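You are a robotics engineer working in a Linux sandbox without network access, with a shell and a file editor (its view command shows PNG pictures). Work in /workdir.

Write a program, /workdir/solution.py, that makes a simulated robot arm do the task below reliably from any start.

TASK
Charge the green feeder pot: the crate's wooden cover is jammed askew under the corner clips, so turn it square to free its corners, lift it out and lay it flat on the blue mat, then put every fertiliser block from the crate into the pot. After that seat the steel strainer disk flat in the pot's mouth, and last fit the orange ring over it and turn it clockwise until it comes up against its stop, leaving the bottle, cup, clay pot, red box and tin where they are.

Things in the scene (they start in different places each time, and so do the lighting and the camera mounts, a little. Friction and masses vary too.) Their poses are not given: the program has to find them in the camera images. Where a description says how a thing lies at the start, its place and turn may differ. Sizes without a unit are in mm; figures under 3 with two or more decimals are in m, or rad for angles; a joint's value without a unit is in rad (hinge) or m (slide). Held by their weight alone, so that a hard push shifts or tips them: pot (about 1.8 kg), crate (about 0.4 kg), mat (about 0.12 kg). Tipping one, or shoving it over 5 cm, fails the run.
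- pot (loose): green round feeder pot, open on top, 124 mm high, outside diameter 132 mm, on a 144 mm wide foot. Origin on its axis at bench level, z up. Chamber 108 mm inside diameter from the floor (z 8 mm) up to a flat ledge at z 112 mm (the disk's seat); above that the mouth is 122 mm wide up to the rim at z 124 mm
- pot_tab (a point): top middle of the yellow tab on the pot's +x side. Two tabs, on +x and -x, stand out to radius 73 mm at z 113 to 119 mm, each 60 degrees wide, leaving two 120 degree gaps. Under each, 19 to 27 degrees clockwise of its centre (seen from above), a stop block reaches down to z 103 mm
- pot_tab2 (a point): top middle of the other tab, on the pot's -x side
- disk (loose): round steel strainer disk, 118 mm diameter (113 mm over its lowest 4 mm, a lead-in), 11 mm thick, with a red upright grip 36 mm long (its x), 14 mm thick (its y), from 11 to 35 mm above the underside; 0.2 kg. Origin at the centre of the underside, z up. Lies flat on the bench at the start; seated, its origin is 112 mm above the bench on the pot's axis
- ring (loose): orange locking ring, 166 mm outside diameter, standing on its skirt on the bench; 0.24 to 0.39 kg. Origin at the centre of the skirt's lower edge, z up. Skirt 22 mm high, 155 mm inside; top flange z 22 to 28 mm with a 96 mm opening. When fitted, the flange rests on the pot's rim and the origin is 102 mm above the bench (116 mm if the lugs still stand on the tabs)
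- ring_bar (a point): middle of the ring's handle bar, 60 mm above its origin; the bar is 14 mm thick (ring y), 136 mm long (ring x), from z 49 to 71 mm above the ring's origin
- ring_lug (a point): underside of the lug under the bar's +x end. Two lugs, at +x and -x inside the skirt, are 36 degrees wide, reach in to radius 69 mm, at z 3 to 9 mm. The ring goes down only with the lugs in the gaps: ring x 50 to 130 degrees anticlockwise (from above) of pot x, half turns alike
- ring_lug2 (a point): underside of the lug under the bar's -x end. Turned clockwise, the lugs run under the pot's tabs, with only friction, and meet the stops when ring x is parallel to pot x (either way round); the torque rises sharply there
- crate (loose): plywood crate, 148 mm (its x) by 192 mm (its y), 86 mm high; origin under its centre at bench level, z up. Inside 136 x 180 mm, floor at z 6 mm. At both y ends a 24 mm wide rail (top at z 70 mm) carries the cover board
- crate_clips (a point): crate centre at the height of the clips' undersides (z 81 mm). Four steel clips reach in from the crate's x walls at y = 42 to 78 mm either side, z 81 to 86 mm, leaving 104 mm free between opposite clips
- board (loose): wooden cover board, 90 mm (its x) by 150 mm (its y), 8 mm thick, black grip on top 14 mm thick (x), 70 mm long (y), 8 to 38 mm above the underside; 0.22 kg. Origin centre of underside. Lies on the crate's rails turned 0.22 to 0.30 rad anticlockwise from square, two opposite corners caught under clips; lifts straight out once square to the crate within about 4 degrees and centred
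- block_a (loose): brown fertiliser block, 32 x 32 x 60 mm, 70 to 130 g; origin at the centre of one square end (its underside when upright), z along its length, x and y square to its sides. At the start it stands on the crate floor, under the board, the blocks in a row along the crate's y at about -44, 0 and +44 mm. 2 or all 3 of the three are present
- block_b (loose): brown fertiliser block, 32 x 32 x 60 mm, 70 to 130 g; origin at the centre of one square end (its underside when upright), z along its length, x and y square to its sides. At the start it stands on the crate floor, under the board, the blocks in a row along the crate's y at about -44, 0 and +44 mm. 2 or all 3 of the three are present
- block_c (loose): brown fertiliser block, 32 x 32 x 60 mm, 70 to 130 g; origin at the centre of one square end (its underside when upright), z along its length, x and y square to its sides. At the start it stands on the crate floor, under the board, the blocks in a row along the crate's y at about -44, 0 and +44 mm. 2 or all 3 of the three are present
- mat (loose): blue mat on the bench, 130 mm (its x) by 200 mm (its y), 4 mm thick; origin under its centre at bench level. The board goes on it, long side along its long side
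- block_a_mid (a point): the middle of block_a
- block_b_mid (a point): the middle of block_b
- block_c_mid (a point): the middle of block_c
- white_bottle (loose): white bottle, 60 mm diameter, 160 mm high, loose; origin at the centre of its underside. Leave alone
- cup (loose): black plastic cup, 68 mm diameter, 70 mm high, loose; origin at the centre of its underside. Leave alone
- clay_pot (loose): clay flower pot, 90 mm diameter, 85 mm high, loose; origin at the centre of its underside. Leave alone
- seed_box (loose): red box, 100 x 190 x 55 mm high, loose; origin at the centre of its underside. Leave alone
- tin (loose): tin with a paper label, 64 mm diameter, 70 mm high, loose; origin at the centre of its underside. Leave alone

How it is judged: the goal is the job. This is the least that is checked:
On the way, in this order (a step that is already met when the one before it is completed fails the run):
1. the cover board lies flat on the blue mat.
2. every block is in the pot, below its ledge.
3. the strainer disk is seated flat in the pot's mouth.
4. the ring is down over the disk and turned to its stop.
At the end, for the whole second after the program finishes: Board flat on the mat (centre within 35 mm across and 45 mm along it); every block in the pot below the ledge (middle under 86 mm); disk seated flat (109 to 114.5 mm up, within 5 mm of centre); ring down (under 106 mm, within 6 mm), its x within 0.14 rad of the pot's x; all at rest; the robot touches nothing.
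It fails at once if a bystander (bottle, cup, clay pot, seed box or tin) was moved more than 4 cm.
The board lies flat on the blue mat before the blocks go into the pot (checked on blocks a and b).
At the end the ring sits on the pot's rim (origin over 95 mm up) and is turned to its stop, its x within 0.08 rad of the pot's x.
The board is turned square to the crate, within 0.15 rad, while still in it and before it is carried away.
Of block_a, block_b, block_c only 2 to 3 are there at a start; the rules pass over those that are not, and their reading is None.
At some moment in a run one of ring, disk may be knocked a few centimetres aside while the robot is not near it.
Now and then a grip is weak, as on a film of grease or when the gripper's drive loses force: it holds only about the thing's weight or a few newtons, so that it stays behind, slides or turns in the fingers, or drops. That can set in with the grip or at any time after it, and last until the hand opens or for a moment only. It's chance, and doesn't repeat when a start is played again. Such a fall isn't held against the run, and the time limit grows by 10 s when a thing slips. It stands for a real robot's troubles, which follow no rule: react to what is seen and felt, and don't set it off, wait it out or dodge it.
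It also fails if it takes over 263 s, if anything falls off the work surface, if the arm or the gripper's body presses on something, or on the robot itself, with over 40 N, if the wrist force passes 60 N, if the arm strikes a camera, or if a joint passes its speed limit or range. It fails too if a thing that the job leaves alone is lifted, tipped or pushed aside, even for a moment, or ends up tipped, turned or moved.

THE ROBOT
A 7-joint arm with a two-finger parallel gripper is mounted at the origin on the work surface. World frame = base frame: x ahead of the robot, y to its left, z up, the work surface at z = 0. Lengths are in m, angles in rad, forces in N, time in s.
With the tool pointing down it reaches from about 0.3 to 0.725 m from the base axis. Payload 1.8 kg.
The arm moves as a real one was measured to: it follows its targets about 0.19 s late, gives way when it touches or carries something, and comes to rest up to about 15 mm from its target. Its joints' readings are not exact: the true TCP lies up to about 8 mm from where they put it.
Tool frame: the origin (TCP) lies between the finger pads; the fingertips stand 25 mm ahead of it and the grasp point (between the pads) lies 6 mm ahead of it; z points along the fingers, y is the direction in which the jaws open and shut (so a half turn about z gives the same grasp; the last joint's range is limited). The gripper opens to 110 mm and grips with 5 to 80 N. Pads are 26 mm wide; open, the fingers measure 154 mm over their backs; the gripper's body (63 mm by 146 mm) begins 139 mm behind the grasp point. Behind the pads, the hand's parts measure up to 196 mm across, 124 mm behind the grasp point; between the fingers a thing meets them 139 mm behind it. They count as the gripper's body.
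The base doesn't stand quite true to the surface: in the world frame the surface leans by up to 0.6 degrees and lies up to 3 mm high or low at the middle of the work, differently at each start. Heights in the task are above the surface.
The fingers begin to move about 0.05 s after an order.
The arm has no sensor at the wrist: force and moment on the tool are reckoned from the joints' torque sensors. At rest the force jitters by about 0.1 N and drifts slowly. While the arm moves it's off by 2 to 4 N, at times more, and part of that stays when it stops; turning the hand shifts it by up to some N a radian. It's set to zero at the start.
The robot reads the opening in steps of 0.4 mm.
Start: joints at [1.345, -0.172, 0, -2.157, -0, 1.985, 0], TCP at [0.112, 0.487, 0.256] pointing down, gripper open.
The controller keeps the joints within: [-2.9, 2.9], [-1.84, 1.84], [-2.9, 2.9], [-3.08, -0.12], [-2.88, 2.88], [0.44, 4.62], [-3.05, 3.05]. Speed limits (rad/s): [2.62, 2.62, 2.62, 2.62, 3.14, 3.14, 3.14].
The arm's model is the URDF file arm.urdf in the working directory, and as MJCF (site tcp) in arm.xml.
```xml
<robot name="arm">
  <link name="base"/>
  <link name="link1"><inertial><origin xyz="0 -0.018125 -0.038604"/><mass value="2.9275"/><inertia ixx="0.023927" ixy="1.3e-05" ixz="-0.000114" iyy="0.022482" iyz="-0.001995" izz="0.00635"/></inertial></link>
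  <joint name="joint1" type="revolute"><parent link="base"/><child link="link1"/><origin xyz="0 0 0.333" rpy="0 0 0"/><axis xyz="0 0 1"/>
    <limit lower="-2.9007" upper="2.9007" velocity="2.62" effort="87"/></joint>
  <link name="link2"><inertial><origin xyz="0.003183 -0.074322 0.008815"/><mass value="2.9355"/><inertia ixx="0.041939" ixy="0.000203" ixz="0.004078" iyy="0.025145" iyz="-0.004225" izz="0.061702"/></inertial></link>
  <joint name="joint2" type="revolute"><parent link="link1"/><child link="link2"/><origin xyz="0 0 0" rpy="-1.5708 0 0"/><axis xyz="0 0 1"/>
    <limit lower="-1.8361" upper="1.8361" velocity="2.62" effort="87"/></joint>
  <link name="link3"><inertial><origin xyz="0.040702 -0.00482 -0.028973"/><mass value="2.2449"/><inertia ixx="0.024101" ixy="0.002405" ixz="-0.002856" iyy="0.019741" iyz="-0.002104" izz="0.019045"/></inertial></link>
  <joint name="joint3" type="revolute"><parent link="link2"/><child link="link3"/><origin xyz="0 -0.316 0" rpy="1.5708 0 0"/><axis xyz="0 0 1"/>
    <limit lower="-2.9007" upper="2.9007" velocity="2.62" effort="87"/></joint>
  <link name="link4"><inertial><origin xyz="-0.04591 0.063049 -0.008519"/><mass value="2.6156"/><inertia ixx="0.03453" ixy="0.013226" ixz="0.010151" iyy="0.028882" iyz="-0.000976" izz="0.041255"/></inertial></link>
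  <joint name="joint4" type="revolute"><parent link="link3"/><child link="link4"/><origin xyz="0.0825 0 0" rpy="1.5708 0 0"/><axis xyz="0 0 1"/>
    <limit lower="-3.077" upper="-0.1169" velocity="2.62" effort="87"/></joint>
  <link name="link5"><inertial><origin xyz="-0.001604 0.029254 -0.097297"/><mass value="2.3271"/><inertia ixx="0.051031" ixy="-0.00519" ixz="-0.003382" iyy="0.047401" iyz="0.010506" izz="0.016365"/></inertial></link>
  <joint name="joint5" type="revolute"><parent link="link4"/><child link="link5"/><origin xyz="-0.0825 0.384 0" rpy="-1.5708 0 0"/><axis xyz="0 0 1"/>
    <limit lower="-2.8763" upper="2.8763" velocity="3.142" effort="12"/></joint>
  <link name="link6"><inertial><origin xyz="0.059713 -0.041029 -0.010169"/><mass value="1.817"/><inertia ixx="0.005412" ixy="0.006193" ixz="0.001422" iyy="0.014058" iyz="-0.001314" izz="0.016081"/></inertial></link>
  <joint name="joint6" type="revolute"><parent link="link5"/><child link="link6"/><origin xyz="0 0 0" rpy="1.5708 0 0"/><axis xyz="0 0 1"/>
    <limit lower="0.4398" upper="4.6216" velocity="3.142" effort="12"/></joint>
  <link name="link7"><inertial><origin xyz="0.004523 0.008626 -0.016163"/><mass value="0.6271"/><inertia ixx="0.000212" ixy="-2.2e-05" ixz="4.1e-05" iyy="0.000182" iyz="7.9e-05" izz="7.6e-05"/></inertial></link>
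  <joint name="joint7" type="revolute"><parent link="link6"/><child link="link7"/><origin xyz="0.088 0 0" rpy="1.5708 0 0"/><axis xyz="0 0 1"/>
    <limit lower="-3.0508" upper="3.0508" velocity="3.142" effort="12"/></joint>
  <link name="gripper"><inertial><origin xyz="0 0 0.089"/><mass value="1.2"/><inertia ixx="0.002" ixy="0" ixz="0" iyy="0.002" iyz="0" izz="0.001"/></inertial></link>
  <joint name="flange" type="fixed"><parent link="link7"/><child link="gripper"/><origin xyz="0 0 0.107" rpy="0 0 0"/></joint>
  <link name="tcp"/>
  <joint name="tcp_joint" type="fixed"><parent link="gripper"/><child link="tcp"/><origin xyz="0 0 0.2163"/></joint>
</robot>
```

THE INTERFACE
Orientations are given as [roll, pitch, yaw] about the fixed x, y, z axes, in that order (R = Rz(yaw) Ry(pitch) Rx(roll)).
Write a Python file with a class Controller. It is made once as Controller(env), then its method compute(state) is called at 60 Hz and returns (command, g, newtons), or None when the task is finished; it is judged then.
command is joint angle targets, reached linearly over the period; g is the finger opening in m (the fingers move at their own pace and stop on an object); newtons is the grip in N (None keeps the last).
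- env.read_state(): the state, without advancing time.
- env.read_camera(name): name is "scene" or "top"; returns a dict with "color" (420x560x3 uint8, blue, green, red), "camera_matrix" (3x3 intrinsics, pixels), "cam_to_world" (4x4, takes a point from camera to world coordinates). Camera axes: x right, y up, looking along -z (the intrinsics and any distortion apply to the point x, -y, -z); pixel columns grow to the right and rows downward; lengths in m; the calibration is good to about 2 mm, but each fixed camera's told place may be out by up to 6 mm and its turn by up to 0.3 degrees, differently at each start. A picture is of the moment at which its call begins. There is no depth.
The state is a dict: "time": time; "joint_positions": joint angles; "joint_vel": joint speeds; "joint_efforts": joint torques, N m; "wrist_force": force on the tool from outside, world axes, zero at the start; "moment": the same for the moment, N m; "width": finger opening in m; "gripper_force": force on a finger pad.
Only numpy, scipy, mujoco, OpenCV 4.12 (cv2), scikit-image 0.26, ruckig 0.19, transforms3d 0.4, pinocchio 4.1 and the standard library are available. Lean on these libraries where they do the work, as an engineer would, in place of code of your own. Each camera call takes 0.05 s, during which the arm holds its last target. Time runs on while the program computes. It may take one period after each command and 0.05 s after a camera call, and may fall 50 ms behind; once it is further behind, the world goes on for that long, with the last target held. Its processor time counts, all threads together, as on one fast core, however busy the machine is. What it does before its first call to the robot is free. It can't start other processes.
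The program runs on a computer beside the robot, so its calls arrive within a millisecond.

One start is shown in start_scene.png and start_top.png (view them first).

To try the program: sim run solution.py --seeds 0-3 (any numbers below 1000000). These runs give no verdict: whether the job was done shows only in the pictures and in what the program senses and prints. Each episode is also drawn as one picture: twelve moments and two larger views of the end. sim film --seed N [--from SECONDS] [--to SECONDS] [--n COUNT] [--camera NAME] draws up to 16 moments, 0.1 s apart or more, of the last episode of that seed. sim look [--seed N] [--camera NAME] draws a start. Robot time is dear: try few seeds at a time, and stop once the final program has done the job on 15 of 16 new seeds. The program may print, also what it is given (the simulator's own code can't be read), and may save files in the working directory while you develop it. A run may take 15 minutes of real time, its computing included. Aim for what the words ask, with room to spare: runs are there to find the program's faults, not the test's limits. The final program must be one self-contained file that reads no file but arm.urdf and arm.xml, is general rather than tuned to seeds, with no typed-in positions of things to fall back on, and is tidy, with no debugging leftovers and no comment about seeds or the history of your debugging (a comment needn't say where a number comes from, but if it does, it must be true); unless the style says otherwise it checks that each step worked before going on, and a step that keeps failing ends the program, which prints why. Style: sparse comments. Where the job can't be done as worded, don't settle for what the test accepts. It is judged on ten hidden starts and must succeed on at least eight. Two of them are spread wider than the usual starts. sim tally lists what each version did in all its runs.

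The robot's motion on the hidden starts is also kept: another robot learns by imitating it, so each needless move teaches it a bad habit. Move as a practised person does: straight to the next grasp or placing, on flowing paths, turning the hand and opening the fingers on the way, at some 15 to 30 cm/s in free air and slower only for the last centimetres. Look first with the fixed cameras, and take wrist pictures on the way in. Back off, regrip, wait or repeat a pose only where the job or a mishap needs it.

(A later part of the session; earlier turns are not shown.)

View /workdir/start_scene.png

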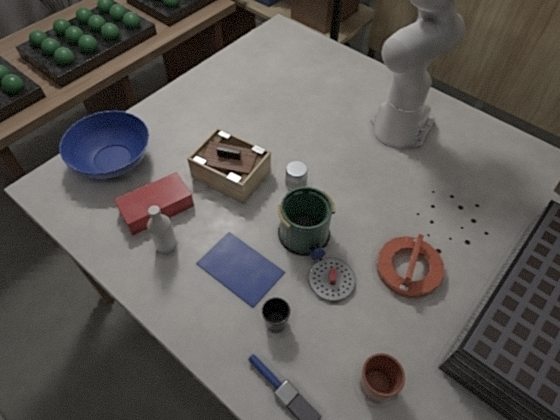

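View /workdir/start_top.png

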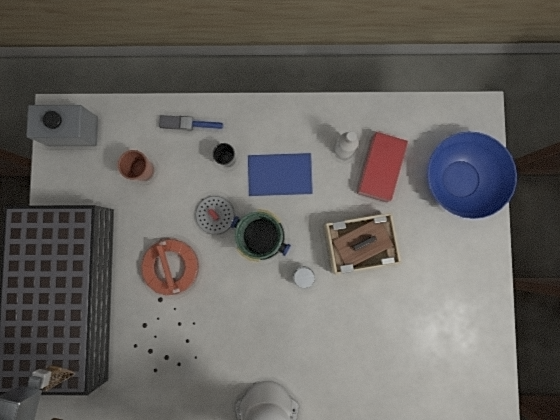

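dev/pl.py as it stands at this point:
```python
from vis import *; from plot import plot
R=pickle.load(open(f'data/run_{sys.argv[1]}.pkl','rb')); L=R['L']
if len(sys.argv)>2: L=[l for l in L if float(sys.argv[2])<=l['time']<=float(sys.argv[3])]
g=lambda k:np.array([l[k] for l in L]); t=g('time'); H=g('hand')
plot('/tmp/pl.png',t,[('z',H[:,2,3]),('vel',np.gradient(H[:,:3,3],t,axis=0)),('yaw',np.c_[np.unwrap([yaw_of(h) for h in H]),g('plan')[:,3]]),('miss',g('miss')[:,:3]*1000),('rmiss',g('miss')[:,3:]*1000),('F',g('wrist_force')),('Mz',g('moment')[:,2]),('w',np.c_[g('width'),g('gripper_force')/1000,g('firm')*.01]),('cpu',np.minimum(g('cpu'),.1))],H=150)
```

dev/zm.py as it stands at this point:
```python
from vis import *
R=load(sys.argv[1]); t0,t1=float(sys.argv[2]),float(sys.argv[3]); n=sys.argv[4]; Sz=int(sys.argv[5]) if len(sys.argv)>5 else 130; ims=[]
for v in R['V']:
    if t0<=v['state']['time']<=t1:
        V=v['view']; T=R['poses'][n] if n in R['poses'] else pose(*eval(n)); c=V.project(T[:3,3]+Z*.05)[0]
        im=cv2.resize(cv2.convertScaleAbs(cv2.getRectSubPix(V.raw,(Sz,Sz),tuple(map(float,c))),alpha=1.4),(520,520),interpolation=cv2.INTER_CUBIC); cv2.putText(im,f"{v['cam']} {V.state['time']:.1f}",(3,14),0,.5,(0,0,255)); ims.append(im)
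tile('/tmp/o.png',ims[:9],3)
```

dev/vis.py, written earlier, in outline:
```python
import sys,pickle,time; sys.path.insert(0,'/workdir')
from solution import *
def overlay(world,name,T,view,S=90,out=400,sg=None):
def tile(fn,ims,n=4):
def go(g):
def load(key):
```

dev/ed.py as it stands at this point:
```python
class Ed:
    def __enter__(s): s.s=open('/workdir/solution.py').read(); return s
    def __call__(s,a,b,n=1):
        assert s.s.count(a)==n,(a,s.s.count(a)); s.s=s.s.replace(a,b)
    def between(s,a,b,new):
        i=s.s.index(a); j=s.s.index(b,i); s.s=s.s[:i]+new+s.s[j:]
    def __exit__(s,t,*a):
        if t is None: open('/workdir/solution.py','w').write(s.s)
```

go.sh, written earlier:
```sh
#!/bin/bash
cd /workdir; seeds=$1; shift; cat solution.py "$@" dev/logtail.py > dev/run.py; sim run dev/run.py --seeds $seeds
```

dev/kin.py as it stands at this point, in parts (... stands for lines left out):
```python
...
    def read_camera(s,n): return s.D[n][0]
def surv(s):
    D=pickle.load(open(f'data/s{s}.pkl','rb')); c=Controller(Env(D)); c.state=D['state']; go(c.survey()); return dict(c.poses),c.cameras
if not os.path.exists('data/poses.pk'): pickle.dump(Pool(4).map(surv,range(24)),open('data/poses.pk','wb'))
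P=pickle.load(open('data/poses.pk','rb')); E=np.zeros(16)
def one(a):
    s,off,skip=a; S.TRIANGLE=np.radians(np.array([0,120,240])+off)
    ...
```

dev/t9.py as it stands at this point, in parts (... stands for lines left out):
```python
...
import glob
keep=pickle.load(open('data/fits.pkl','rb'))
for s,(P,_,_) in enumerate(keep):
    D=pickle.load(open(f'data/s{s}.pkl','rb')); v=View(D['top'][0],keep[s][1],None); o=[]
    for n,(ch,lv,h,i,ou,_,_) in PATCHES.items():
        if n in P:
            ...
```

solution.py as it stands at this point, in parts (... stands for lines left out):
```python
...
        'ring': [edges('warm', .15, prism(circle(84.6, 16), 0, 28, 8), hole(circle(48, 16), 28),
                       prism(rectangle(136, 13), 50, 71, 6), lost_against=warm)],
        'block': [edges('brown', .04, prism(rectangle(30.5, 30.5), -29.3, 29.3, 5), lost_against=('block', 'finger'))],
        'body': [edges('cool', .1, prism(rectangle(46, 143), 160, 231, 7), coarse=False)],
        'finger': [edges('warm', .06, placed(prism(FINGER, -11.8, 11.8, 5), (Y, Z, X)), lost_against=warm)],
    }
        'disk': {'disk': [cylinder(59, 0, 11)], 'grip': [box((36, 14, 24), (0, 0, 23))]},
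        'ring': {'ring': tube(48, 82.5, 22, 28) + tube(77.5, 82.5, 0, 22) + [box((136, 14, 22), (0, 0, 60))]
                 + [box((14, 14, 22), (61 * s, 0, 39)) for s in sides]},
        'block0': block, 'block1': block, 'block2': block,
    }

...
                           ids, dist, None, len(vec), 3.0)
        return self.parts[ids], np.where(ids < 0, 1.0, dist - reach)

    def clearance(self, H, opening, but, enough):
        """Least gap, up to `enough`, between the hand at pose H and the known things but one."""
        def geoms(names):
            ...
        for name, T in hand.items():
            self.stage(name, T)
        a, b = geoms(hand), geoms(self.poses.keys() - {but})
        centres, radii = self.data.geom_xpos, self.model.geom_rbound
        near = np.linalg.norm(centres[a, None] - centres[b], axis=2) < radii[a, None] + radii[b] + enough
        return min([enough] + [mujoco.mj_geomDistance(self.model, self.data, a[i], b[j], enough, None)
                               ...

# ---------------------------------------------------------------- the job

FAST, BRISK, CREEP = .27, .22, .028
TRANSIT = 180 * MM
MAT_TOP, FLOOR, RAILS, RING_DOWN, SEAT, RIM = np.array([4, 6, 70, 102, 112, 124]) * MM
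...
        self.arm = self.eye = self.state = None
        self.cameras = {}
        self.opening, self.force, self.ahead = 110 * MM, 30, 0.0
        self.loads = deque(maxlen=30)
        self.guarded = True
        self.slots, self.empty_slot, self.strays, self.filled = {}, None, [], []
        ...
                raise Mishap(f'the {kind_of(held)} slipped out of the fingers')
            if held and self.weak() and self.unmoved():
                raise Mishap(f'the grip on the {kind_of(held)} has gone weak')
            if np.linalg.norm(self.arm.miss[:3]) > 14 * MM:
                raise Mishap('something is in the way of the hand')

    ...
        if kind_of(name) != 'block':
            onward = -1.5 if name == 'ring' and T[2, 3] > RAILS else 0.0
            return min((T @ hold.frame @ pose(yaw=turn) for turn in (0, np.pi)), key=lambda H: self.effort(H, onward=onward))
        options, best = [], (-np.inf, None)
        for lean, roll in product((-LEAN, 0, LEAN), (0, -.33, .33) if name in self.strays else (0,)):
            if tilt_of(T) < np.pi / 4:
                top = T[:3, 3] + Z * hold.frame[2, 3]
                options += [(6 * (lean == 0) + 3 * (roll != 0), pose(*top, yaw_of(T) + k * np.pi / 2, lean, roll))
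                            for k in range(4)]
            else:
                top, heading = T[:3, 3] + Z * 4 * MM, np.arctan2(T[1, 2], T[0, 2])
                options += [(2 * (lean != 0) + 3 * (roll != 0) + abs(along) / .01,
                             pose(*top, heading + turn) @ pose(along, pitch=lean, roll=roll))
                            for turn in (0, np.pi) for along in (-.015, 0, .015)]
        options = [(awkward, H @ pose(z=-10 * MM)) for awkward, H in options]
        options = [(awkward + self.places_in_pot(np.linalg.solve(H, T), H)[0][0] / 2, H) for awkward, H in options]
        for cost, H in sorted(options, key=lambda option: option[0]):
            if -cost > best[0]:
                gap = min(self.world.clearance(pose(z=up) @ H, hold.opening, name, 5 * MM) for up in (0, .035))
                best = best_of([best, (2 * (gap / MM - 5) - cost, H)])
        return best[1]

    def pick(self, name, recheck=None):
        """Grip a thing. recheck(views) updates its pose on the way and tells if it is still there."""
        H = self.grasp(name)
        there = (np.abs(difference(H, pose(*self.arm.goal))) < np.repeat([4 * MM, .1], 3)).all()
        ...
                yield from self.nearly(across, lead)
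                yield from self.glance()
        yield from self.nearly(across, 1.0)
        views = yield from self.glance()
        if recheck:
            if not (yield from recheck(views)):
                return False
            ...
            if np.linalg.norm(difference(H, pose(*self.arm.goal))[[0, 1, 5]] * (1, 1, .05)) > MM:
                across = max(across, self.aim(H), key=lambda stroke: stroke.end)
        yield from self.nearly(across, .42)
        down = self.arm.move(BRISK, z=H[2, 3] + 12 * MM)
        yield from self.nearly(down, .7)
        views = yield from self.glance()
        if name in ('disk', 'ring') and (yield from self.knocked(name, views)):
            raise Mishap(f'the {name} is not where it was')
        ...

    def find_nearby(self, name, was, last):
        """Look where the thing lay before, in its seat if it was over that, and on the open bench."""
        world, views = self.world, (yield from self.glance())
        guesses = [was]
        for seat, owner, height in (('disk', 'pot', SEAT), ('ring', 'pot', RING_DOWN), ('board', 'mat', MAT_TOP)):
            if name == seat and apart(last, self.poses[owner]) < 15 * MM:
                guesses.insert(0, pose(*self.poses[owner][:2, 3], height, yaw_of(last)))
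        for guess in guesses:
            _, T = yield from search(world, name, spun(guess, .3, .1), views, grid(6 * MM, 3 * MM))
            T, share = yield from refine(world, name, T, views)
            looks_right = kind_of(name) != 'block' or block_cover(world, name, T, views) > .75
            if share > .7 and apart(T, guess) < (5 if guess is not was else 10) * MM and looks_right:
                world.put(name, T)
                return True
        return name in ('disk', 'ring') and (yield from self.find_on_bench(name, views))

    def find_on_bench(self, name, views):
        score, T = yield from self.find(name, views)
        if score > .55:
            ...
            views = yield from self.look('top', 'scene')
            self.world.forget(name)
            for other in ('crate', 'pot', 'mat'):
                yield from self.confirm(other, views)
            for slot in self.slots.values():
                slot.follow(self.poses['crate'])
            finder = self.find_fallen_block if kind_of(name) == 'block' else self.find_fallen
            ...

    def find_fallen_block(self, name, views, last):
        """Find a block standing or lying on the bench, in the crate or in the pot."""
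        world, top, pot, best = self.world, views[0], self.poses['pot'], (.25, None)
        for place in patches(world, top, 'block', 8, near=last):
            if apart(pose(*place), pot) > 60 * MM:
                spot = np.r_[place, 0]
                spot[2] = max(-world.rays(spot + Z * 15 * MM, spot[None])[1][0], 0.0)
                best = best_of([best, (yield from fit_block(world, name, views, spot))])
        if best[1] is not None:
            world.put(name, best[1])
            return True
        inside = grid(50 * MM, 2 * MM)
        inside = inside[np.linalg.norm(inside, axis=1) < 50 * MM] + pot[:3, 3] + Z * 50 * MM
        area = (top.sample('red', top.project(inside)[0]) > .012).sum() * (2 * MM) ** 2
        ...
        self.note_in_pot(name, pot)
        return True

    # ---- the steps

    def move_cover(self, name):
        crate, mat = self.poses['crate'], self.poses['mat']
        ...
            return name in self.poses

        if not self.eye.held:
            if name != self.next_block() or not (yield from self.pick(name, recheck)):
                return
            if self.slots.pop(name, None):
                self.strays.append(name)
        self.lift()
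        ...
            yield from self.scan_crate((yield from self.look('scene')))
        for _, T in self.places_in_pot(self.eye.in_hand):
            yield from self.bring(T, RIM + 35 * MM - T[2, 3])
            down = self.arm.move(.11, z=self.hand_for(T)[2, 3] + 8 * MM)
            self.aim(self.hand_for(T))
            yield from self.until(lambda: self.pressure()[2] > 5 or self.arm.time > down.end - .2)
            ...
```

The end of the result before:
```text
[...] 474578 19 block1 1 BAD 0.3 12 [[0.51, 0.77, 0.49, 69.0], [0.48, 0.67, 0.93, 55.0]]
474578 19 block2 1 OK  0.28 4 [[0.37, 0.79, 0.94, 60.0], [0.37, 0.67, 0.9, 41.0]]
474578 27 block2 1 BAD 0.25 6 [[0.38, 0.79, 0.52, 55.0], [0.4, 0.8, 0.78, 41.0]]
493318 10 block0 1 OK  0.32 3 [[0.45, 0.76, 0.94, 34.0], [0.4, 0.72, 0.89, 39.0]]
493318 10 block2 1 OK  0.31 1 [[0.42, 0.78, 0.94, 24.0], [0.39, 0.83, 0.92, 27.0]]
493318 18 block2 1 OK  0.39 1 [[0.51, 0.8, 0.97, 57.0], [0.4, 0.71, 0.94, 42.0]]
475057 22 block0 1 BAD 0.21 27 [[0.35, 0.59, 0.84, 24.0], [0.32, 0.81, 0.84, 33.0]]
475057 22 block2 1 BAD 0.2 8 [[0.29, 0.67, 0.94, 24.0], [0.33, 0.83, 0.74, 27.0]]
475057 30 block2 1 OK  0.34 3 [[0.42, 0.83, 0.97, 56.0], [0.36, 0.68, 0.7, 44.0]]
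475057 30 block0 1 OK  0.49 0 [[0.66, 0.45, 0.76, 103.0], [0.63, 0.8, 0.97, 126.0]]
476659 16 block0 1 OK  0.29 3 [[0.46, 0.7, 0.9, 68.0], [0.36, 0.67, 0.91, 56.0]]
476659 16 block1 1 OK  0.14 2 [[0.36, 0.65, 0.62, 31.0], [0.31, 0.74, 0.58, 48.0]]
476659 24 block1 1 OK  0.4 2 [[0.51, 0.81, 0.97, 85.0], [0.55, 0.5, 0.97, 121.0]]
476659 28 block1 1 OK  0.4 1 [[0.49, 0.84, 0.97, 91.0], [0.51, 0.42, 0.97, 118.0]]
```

```bash
cd /workdir && sed -i "s/self.poses\['pot'\], (.25, None)/self.poses['pot'], (.22, None)/" solution.py && time dev/go.sh 11 dev/pa.py dev/fault.py
```

```text
seed 11: ran (68.16 s, 0.46 s of it while the program computed)
  peaks (forces smoothed over 0.04 s; joint_speed as a share of its limit): {'wrist_N': 53.07, 'joint_speed': 0.58}
  printed:
    [5.0]   pick board True 0.0116 [  0.4  -0.  -15.1]
    [7.2] FAULT ('board', 'z>.13') [ 0.386 -0.327  0.133]
    [7.5] Trying again: the board slipped out of the fingers
    [8.7]   find_nearby board True [ 0.386 -0.326  0.07 ] tilt 0.0
    [10.3]   pick board True 0.0116 [ -0.3   0.  -15.5]
    [15.0]   set_down board 0.0006 off [ 0.8 -0.3]
    [15.7]   scan_crate 0:0.094/98[-2. -5.] 1:0.106/49[1. 1.] 2:0.003/49[ 1. -1.]
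    [17.4]   scan_crate 0:0.087/139[-2. -5.] 1:0.106/49[0. 0.] 2:0.003/49[ 2. -1.]
    [19.3]   pick block0 True 0.0299 [ 6.8 -0.  -7.7]
    [20.0]   scan_crate 1:0.108/98[ 1. -1.] 2:0.003/49[ 4. -2.]
    [20.0] FAULT ('block', 'z>.12') [ 0.355 -0.37   0.132]
    [20.4] Trying again: the block slipped out of the fingers
    [21.5]   find_nearby block0 False
    [23.9]   find_fallen_block block0 True [ 0.394 -0.368  0.022] tilt 1.5708
    [24.7]   scan_crate 1:0.107/133[0. 0.] 2:0.003/49[ 4. -2.]
    [26.6]   pick block1 True 0.0299 [-6.8  0.  -7.7]
    [27.3]   scan_crate 2:0.005/98[ 4. -2.]
    [28.4]   see block1 False
    [28.4]   see block1 False
    [28.7] FAULT ('block', 'pot<.05 and z>.18') [ 0.475 -0.065  0.211]
    [29.1] Trying again: the block slipped out of the fingers
    [30.6]   scan_crate 2:-0.001/147[ 4. -2.]
    [32.4] Trying again: something is in the way of the hand
    [33.9]   find_nearby block0 False
    [36.8]   confirm crate False
    [37.1]   find_fallen_block block0 True [ 0.402 -0.379  0.022] tilt 1.5708
    [38.1]   scan_crate 2:0.002/196[ 3. -2.]
    [39.5]   feel_down 6 0.0482
    [39.5] Trying again: the fingers came down on something at the block
    [40.6]   find_nearby block0 False
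    [43.3]   confirm crate False
    [43.6]   find_fallen_block block0 True [ 0.414 -0.395  0.022] tilt 1.5708
    [44.7]   scan_crate 2:0.004/245[ 3. -2.]
    [46.1]   feel_down 6 0.0481
    [46.1] Trying again: the fingers came down on something at the block
    [49.8]   confirm crate False
    [50.2]   find_fallen_block block0 True [ 0.424 -0.415  0.016] tilt 1.5708
    [51.3]   scan_crate 2:0.002/294[ 4. -2.]
    [52.6] Trying again: something is in the way of the hand
    [56.5]   confirm crate False
    [56.8]   find_fallen_block block0 True [ 0.424 -0.415  0.016] tilt 1.5708
    [57.9]   scan_crate 2:0.001/343[ 3. -6.]
    [59.5] Trying again: something is in the way of the hand
    [63.2]   confirm crate False
    [63.6]   find_fallen_block block0 False
    [66.5]   confirm crate False
    [66.8]   find_fallen_block block0 True [ 0.436 -0.432  0.016] tilt 1.5708
    [66.8] Stopped: 5 tries failed, the last because something is in the way of the hand
    [66.8] log 476659
seed 11 drawn, picture: /workdir/pics/film_41_11.png
1 run

real	3m36.090s
user	0m0.078s
sys	0m0.031s
```

```bash
cd /workdir && python dev/pl.py 476659 29 48 && python dev/zm.py 476659 22 44 crate 150; python - <<'E'
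import sys; sys.path.insert(0,'dev')
from vis import *
R=load('476659'); w=World()
for v in R['V']:
    if 30<v['state']['time']<33 and v['cam']=='scene':
        e=restore(w,v); print(v['state']['time'], np.linalg.solve(w.poses['crate'],w.poses['block0'])[:3,[2,3]].T)
        last=v
l=[l for l in R['L'] if 32.3<l['time']][0]; H=pose(*l['plan']); print(l['plan'], np.linalg.solve(w.poses['crate'],l['hand'])[:3,3])
for l in R['L']:
    if 31.6<l['time']<32.7 and int(l['time']*60)%4==0: print(round(l['time'],2),l['hand'][:3,3],l['wrist_force'],round(w.clearance(l['hand'],.05,'block0',.02)*1000,1))
E
```

View /tmp/o.png

```text
30.55 [[ 0.698  0.716 -0.   ]
 [ 0.032 -0.029  0.022]]
31.5167 [[ 0.698  0.716 -0.   ]
 [ 0.032 -0.029  0.022]]
[ 0.398 -0.371  0.045  0.199 -0.384 -0.33 ] [ 0.032 -0.027  0.053]
31.67 [ 0.396 -0.37   0.119] [-2.976  1.159 -0.006] 20.0
31.68 [ 0.396 -0.37   0.116] [-1.889  1.492 -0.64 ] 20.0
31.8 [ 0.398 -0.372  0.101] [-0.295 -0.46  -0.626] 20.0
31.87 [ 0.398 -0.373  0.094] [-1.933  0.443  2.113] 14.2
31.88 [ 0.398 -0.373  0.092] [-2.501  0.954  1.347] 12.4
32.0 [ 0.397 -0.371  0.078] [-1.694  2.377  0.401] 0.8
32.07 [ 0.398 -0.373  0.074] [-5.503  6.593 13.695] -2.8
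32.08 [ 0.399 -0.373  0.075] [-6.704  5.244 13.113] -3.0
32.2 [ 0.402 -0.375  0.073] [-12.88   12.324  22.016] -5.9
32.27 [ 0.4   -0.371  0.064] [-0.547 -0.037  3.049] -9.4
32.28 [ 0.399 -0.369  0.061] [-3.506  0.041  3.442] -7.0
32.4 [ 0.39  -0.362  0.036] [-4.611  3.33  33.948] -2.7
32.47 [ 0.395 -0.366  0.036] [-1.531  1.891  3.792] -2.8
32.48 [ 0.396 -0.366  0.035] [-3.073  2.071  4.905] -2.8
32.55 [ 0.397 -0.368  0.033] [-7.993  4.282 18.713] -3.8
32.6 [ 0.398 -0.371  0.034] [-4.667  1.615 11.982] -5.5
32.67 [ 0.399 -0.374  0.035] [-1.304  0.438  6.328] -6.6
32.68 [ 0.398 -0.374  0.035] [-1.147  0.925  6.264] -6.7
```

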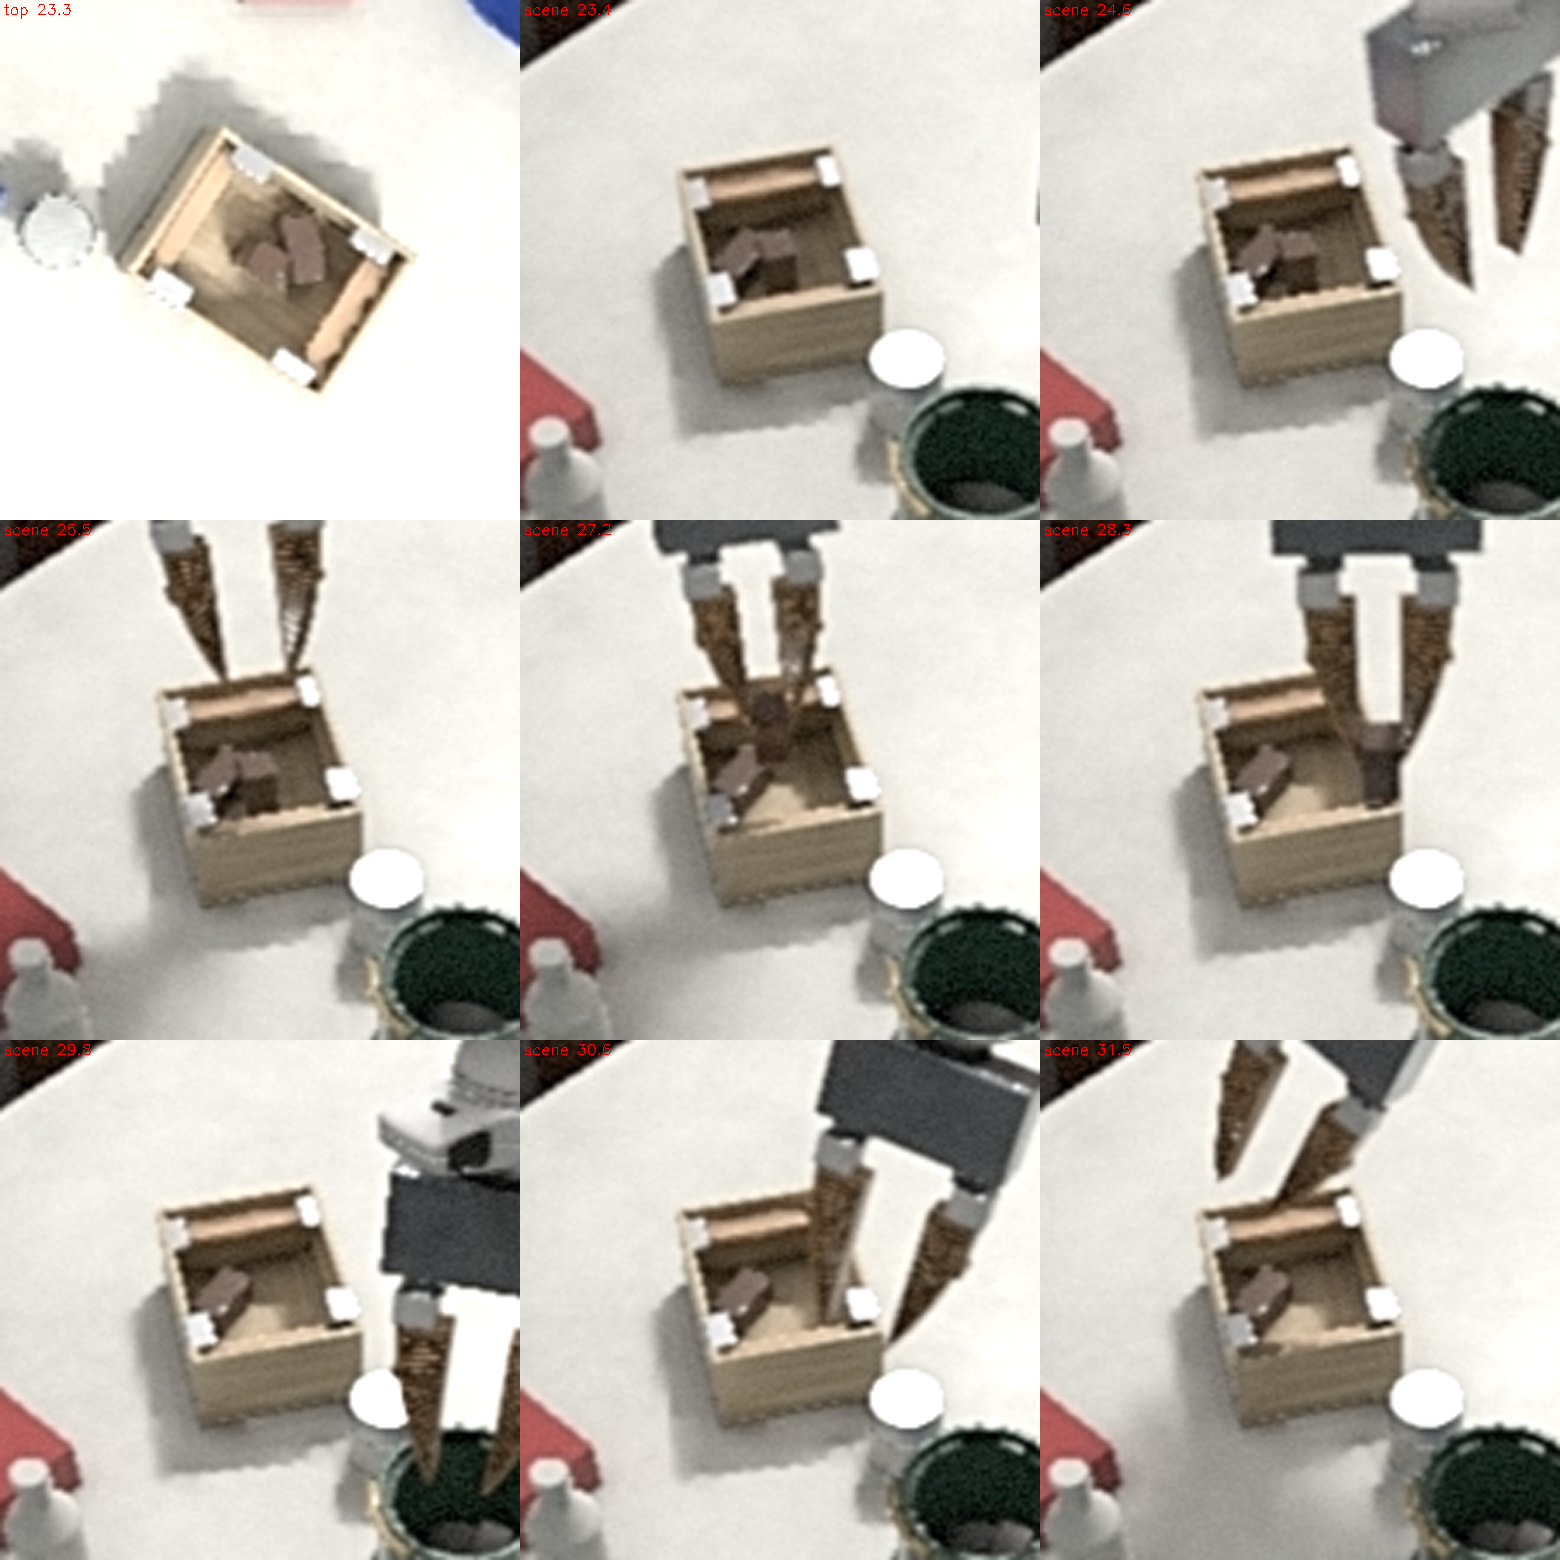

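```bash
cd /workdir && cat > dev/gs.py <<'E'
from vis import *
from multiprocessing import Pool
w=World(); w.put('crate',pose(.45,-.3))
def sample(rng):
    while True:
        T=pose(rng.uniform(-.055,.055),rng.uniform(-.075,.075),.022,rng.uniform(0,np.pi),np.pi/2)
        c=transform(T,np.array(list(product((-16,16),(-16,16),(-30,30))))*MM)
        if (np.abs(c[:,:2])<(.068,.09)).all(): return pose(.45,-.3)@T
def ok(H,op,ups=(0,.02,.04,.06)):
    return all(w.clearance(pose(z=u)@H,op,'x',.003)>.002 for u in ups)
def one(i):
    T=sample(np.random.default_rng(i)); hd=np.arctan2(T[1,2],T[0,2]); out=[]
    for op,dz,rolls in((.05,.004,(0,)),(.044,.012,(0,)),(.044,.012,(0,-.3,.3))):
        out.append(any(ok(pose(*T[:3,3]+Z*dz,hd)@pose(al,pitch=p,roll=r)@pose(z=-.01),op) for al in(0,-.018,.018) for p in(0,-LEAN,LEAN) for r in rolls))
    out.append(any(ok(pose(*T[:3,3]+Z*.016+T[:3,2]*al,y,p),0) for al in(0,-.015,.015) for y in np.arange(4)*np.pi/4 for p in(0,-LEAN,LEAN)))
    out.append(any(ok(pose(*T[:3,3]+Z*.016+T[:3,2]*al,y,p),0) for al in(0,-.018,.018) for y in np.arange(4)*np.pi/4 for p in(0,)))
    return out
r=np.array(Pool(4).map(one,range(160))); print(r.mean(0),(r[:,1]|r[:,3]).mean(),(r[:,1]|r[:,4]).mean())
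E
python dev/gs.py
```

```text
[0.169 0.319 0.556 0.956 0.944] 0.95625 0.94375
```

```bash
cd /workdir && python - <<'E'
import sys; sys.path.insert(0,'dev')
from ed import Ed
with Ed() as r:
    r.between("    def clearance(self","        centres, radii",'''    def clearance(self, trial, but, enough=5 * MM):
        """Least gap, up to `enough`, between some solids at trial poses and the known things but one."""
        def geoms(names):
            return np.flatnonzero(np.isin(self.model.geom_bodyid, [self.model.body(n).id for n in names]))
        for name, T in trial.items():
            self.stage(name, T)
        a, b = geoms(trial), geoms(self.poses.keys() - {but})
''')
    r("        'body': [edges('cool'","        'tin': [edges('cool', .1, prism(circle(32, 24), 0, 70, 8))],\n        'body': [edges('cool'")
    r("        'block0': block,","        'tin': {'tin': [cylinder(32, 0, 70)]},\n        'block0': block,")
    r.between("        options, best = [], (-np.inf, None)","    def pick(",'''        if tilt_of(T) < np.pi / 4:
            options = [(6 * (lean == 0), pose(*T[:3, 3] + hold.frame[:3, 3], yaw_of(T) + k * np.pi / 2, lean))
                       for k in range(4) for lean in (-LEAN, 0, LEAN)]
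        else:
            options = [(abs(along) / .01, pose(*T[:3, 3] + Z * 5 * MM, np.arctan2(T[1, 2], T[0, 2]) + turn) @ pose(along))
                       for turn in (0, np.pi) for along in (-.012, 0, .012)]
        options = [(awkward, H @ pose(z=-10 * MM)) for awkward, H in options]
        options = [(-awkward - self.places_in_pot(np.linalg.solve(H, T), H)[0][0] / 2, H) for awkward, H in options]
        best = -np.inf, None
        for merit, H in sorted(options, key=lambda option: -option[0]):
            if merit > best[0]:
                best = best_of([best, (merit + 2 * (self.leeway(name, H, hold.opening) / MM - 5), H)])
        return best[1]

    def leeway(self, name, H, opening):
        """Least gap between the hand and other things as it comes down to pose H."""
        return min(self.world.clearance(hand_parts(pose(z=up) @ H, opening), name) for up in (0, .025, .05))

''')
    r("        down = self.arm.move(BRISK, z=H[2, 3] + 12 * MM)","        down = self.arm.move(CAREFUL if name in self.strays else BRISK, z=H[2, 3] + 12 * MM)")
    r("FAST, BRISK, CREEP = .27, .22, .028","FAST, BRISK, CAREFUL, CREEP = .27, .22, .11, .028")
    r("self.arm.move(.11, z=","self.arm.move(CAREFUL, z=")
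    r("TRIES = 5","TRIES = 6")
    r("""            if np.linalg.norm(self.arm.miss[:3]) > 14 * MM:""","""            force = min(np.linalg.norm(self.loads[-k][:3]) for k in (1, 2, 3))
            if np.linalg.norm(self.arm.miss[:3]) > 14 * MM or force > 16:""")
    r("self.loads = deque(maxlen=30)","self.loads = deque([np.zeros(6)] * 30, maxlen=30)")
    r("""                yield from self.confirm(other, views)
""","""                if (yield from self.confirm(other, views)) is False:
                    yield from self.find_about(other, views, self.poses[other], 45 * MM, .6)
""")
    r.between("        guesses = [was]","        return name in ('disk', 'ring') and (yield from self.find_on_bench",'''        for seat, owner, height in (('disk', 'pot', SEAT), ('ring', 'pot', RING_DOWN), ('board', 'mat', MAT_TOP)):
            T = pose(*self.poses[owner][:2, 3], height, yaw_of(last))
            if name == seat and apart(last, T) < 15 * MM and (yield from self.find_about(name, views, T, 3 * MM)):
                return True
        if (yield from self.find_about(name, views, was, 6 * MM)):
            return kind_of(name) != 'block' or block_cover(self.world, name, self.poses[name], views) > .75
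''')
    r("        world, views = self.world, (yield from self.glance())\n","        views = yield from self.glance()\n")
    r("    def find_on_bench(self",'''    def find_about(self, name, views, guess, reach, least=.7):
        _, T = yield from search(self.world, name, spun(guess, .3, .075), views, grid(reach, 3 * MM))
        T, share = yield from refine(self.world, name, T, views)
        found = share > least and apart(T, guess) < 1.6 * reach
        self.world.put(name, T if found else self.poses[name])
        return found

    def find_on_bench(self''')
    r('''        if best[1] is not None:
            world.put(name, best[1])
''','''        if best[1] is not None:
            world.put(name, best[1])
            yield from self.find_tin(views, best[1])
''')
    r("    # ---- the steps\n",'''    def find_tin(self, views, near):
        """The tin is the bystander that a fallen block may lie beside."""
        trials = [pose(*near[:2, 3] + shift[:2]) for shift in grid(100 * MM, 50 * MM)]
        score, T = yield from search(self.world, 'tin', trials, views, grid(26 * MM, 2 * MM), fine=True)
        self.world.stage('tin', self.poses.get('tin', pose(z=-5)))
        if score > .6:
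            self.world.put('tin', T)

    def plan_drag(self, name):
        """Where to press shut fingers on a hemmed-in block, and the shortest pull that gives it room to be gripped."""
        T, opening = self.poses[name], HOLDS['block'].opening
        top = T[:3, 3] + Z * (16 if tilt_of(T) > np.pi / 4 else 30) * MM
        presses = [pose(*top + T[:3, 2] * (1, 1, 0) * along, azimuth(T) + turn)
                   for along in (0, -.018, .018) for turn in (0, .8, -.8, 1.57)]
        presses = [H for H in presses if self.leeway(name, H, 0) > 2 * MM]
        grip = self.grasp(name)
        for length, angle in product(np.arange(.025, .1, .015), np.arange(16) * np.pi / 8):
            yield BUSY
            pull = np.r_[polar(length, angle), 0]
            beyond = pose(*pull * (1 + .008 / length))
            if (self.world.clearance({name: pose(z=6 * MM) @ beyond @ T}, name) > 2 * MM
                    and min(self.leeway(name, S @ grip, opening) for S in (pose(*pull * .75), beyond)) > 4 * MM):
                for H in presses:
                    if all(self.leeway(name, pose(*pull * k / 5) @ H, 0) > 2 * MM for k in range(1, 6)):
                        return H, pull
        raise Failure('a fallen block lies where the fingers cannot get at it')

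    def drag_clear(self, name):
        H, pull = yield from self.plan_drag(name)
        self.rise(max(TRANSIT, self.arm.goal[2]))
        across = yield from self.cross(H)
        self.opening, self.force = 0.0, 20
        yield from self.nearly(across, .8)
        yield from self.glance()
        yield from self.nearly(across, .3)
        yield from self.nearly(self.arm.move(CAREFUL, z=H[2, 3] + 10 * MM), .25)
        self.arm.move(CREEP, z=H[2, 3] - 8 * MM)
        if (yield from self.feel_down(3.5)) and self.frame()[2, 3] < H[2, 3] + 6 * MM:
            self.arm.gains = Arm.SLIDING
            self.arm.move(CREEP, z=self.frame()[2, 3] - 6 * MM)
            self.aim(pose(*pull) @ H, .06)
            yield from self.until(lambda: self.arm.idle)
            self.world.put(name, pose(*pull) @ self.poses[name])
        self.arm.gains = Arm.FIRM
        self.rise()
        yield from self.until(lambda: self.arm.idle)

    # ---- the steps
''')
    r('''            if name != self.next_block() or not (yield from self.pick(name, recheck)):
                return
''','''            if name != self.next_block():
                return
            if name in self.strays and self.leeway(name, self.grasp(name), HOLDS['block'].opening) < 2 * MM:
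                yield from self.drag_clear(name)
                raise Mishap('the block was hemmed in and had to be dragged clear')
            if not (yield from self.pick(name, recheck)):
                return
''')
E
cat > dev/tin.py <<'E'
from vis import *
from multiprocessing import Pool
P=pickle.load(open('data/poses.pk','rb'))
def one(s):
    D=pickle.load(open(f'data/s{s}.pkl','rb')); poses,cams=P[s]; w=World(); w.data.qpos[:]=D['state']['joint_positions']
    for n,T in poses.items(): w.put(n,T)
    vs=[View(D[n][0],cams[n],None) for n in('top','scene')]; out=[]; t=time.process_time()
    for c in((.42,-.15),(.62,-.2),(.66,.1)):
        sc,T=go(search(w,'tin',[pose(*np.array(c)+sh[:2]) for sh in grid(.1,.05)],vs,grid(.026,.002),fine=True)); out+=[sc,*T[:2,3]]
        if len(out)==3: ims=[overlay(w,'tin',T,v,90,240) for v in vs]
    return out+[time.process_time()-t],ims
r=Pool(4).map(one,range(24)); print(np.array([x[0] for x in r])); tile('/tmp/o.png',[i for x in r for i in x[1]],8)
E
python dev/tin.py
```

View /tmp/o.png

```text
[[ 0.79   0.37  -0.152  0.608  0.58  -0.274  0.659  0.702  0.178  0.667]
 [ 0.818  0.424 -0.09   0.7    0.626 -0.274  0.715  0.712  0.174  0.522]
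 [ 0.774  0.364 -0.152  0.662  0.61  -0.288  0.875  0.752  0.094  0.508]
 [ 0.828  0.418 -0.142  0.638  0.508 -0.168  0.683  0.542 -0.01   0.478]
 [ 0.841  0.414 -0.104  0.695  0.696 -0.29   0.873  0.786  0.116  0.692]
 [ 0.777  0.388 -0.104  0.621  0.732 -0.282  0.863  0.758  0.098  0.651]
 [ 0.769  0.34  -0.092  0.651  0.716 -0.226  0.719  0.602  0.22   0.602]
 [ 0.706  0.382 -0.142  0.654  0.702 -0.268  0.875  0.784  0.12   0.632]
 [ 0.821  0.398 -0.128  0.567  0.52  -0.304  0.868  0.76   0.054  0.543]
 [ 0.783  0.396 -0.088  0.519  0.738 -0.304  0.871  0.758  0.054  0.607]
 [ 0.697  0.39  -0.122  0.647  0.528 -0.27   0.866  0.756  0.126  0.515]
 [ 0.804  0.408 -0.152  0.654  0.692 -0.262  0.546  0.534 -0.014  0.583]
 [ 0.775  0.43  -0.17   0.628  0.744 -0.278  0.868  0.73   0.112  0.502]
 [ 0.755  0.372 -0.094  0.545  0.73  -0.306  0.86   0.78   0.186  0.539]
 [ 0.733  0.366 -0.118  0.636  0.52  -0.27   0.828  0.744  0.088  0.669]
 [ 0.789  0.388 -0.132  0.683  0.726 -0.232  0.613  0.678  0.226  0.498]
 [ 0.829  0.348 -0.08   0.504  0.538 -0.074  0.85   0.746  0.086  0.458]
 [ 0.812  0.376 -0.086  0.468  0.642 -0.3    0.86   0.736  0.046  0.459]
 [ 0.744  0.376 -0.09   0.624  0.742 -0.304  0.881  0.73   0.202  0.562]
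 [ 0.846  0.398 -0.148  0.586  0.634 -0.292  0.856  0.77   0.094  0.543]
 [ 0.859  0.38  -0.116  0.66   0.716 -0.232  0.87   0.762  0.072  0.661]
 [ 0.778  0.426 -0.124  0.615  0.55  -0.276  0.86   0.774  0.11   0.629]
 [ 0.747  0.346 -0.138  0.574  0.53  -0.284  0.883  0.734  0.108  0.594]
 [ 0.709  0.352 -0.08   0.632  0.744 -0.226  0.872  0.742  0.11   0.443]]
```

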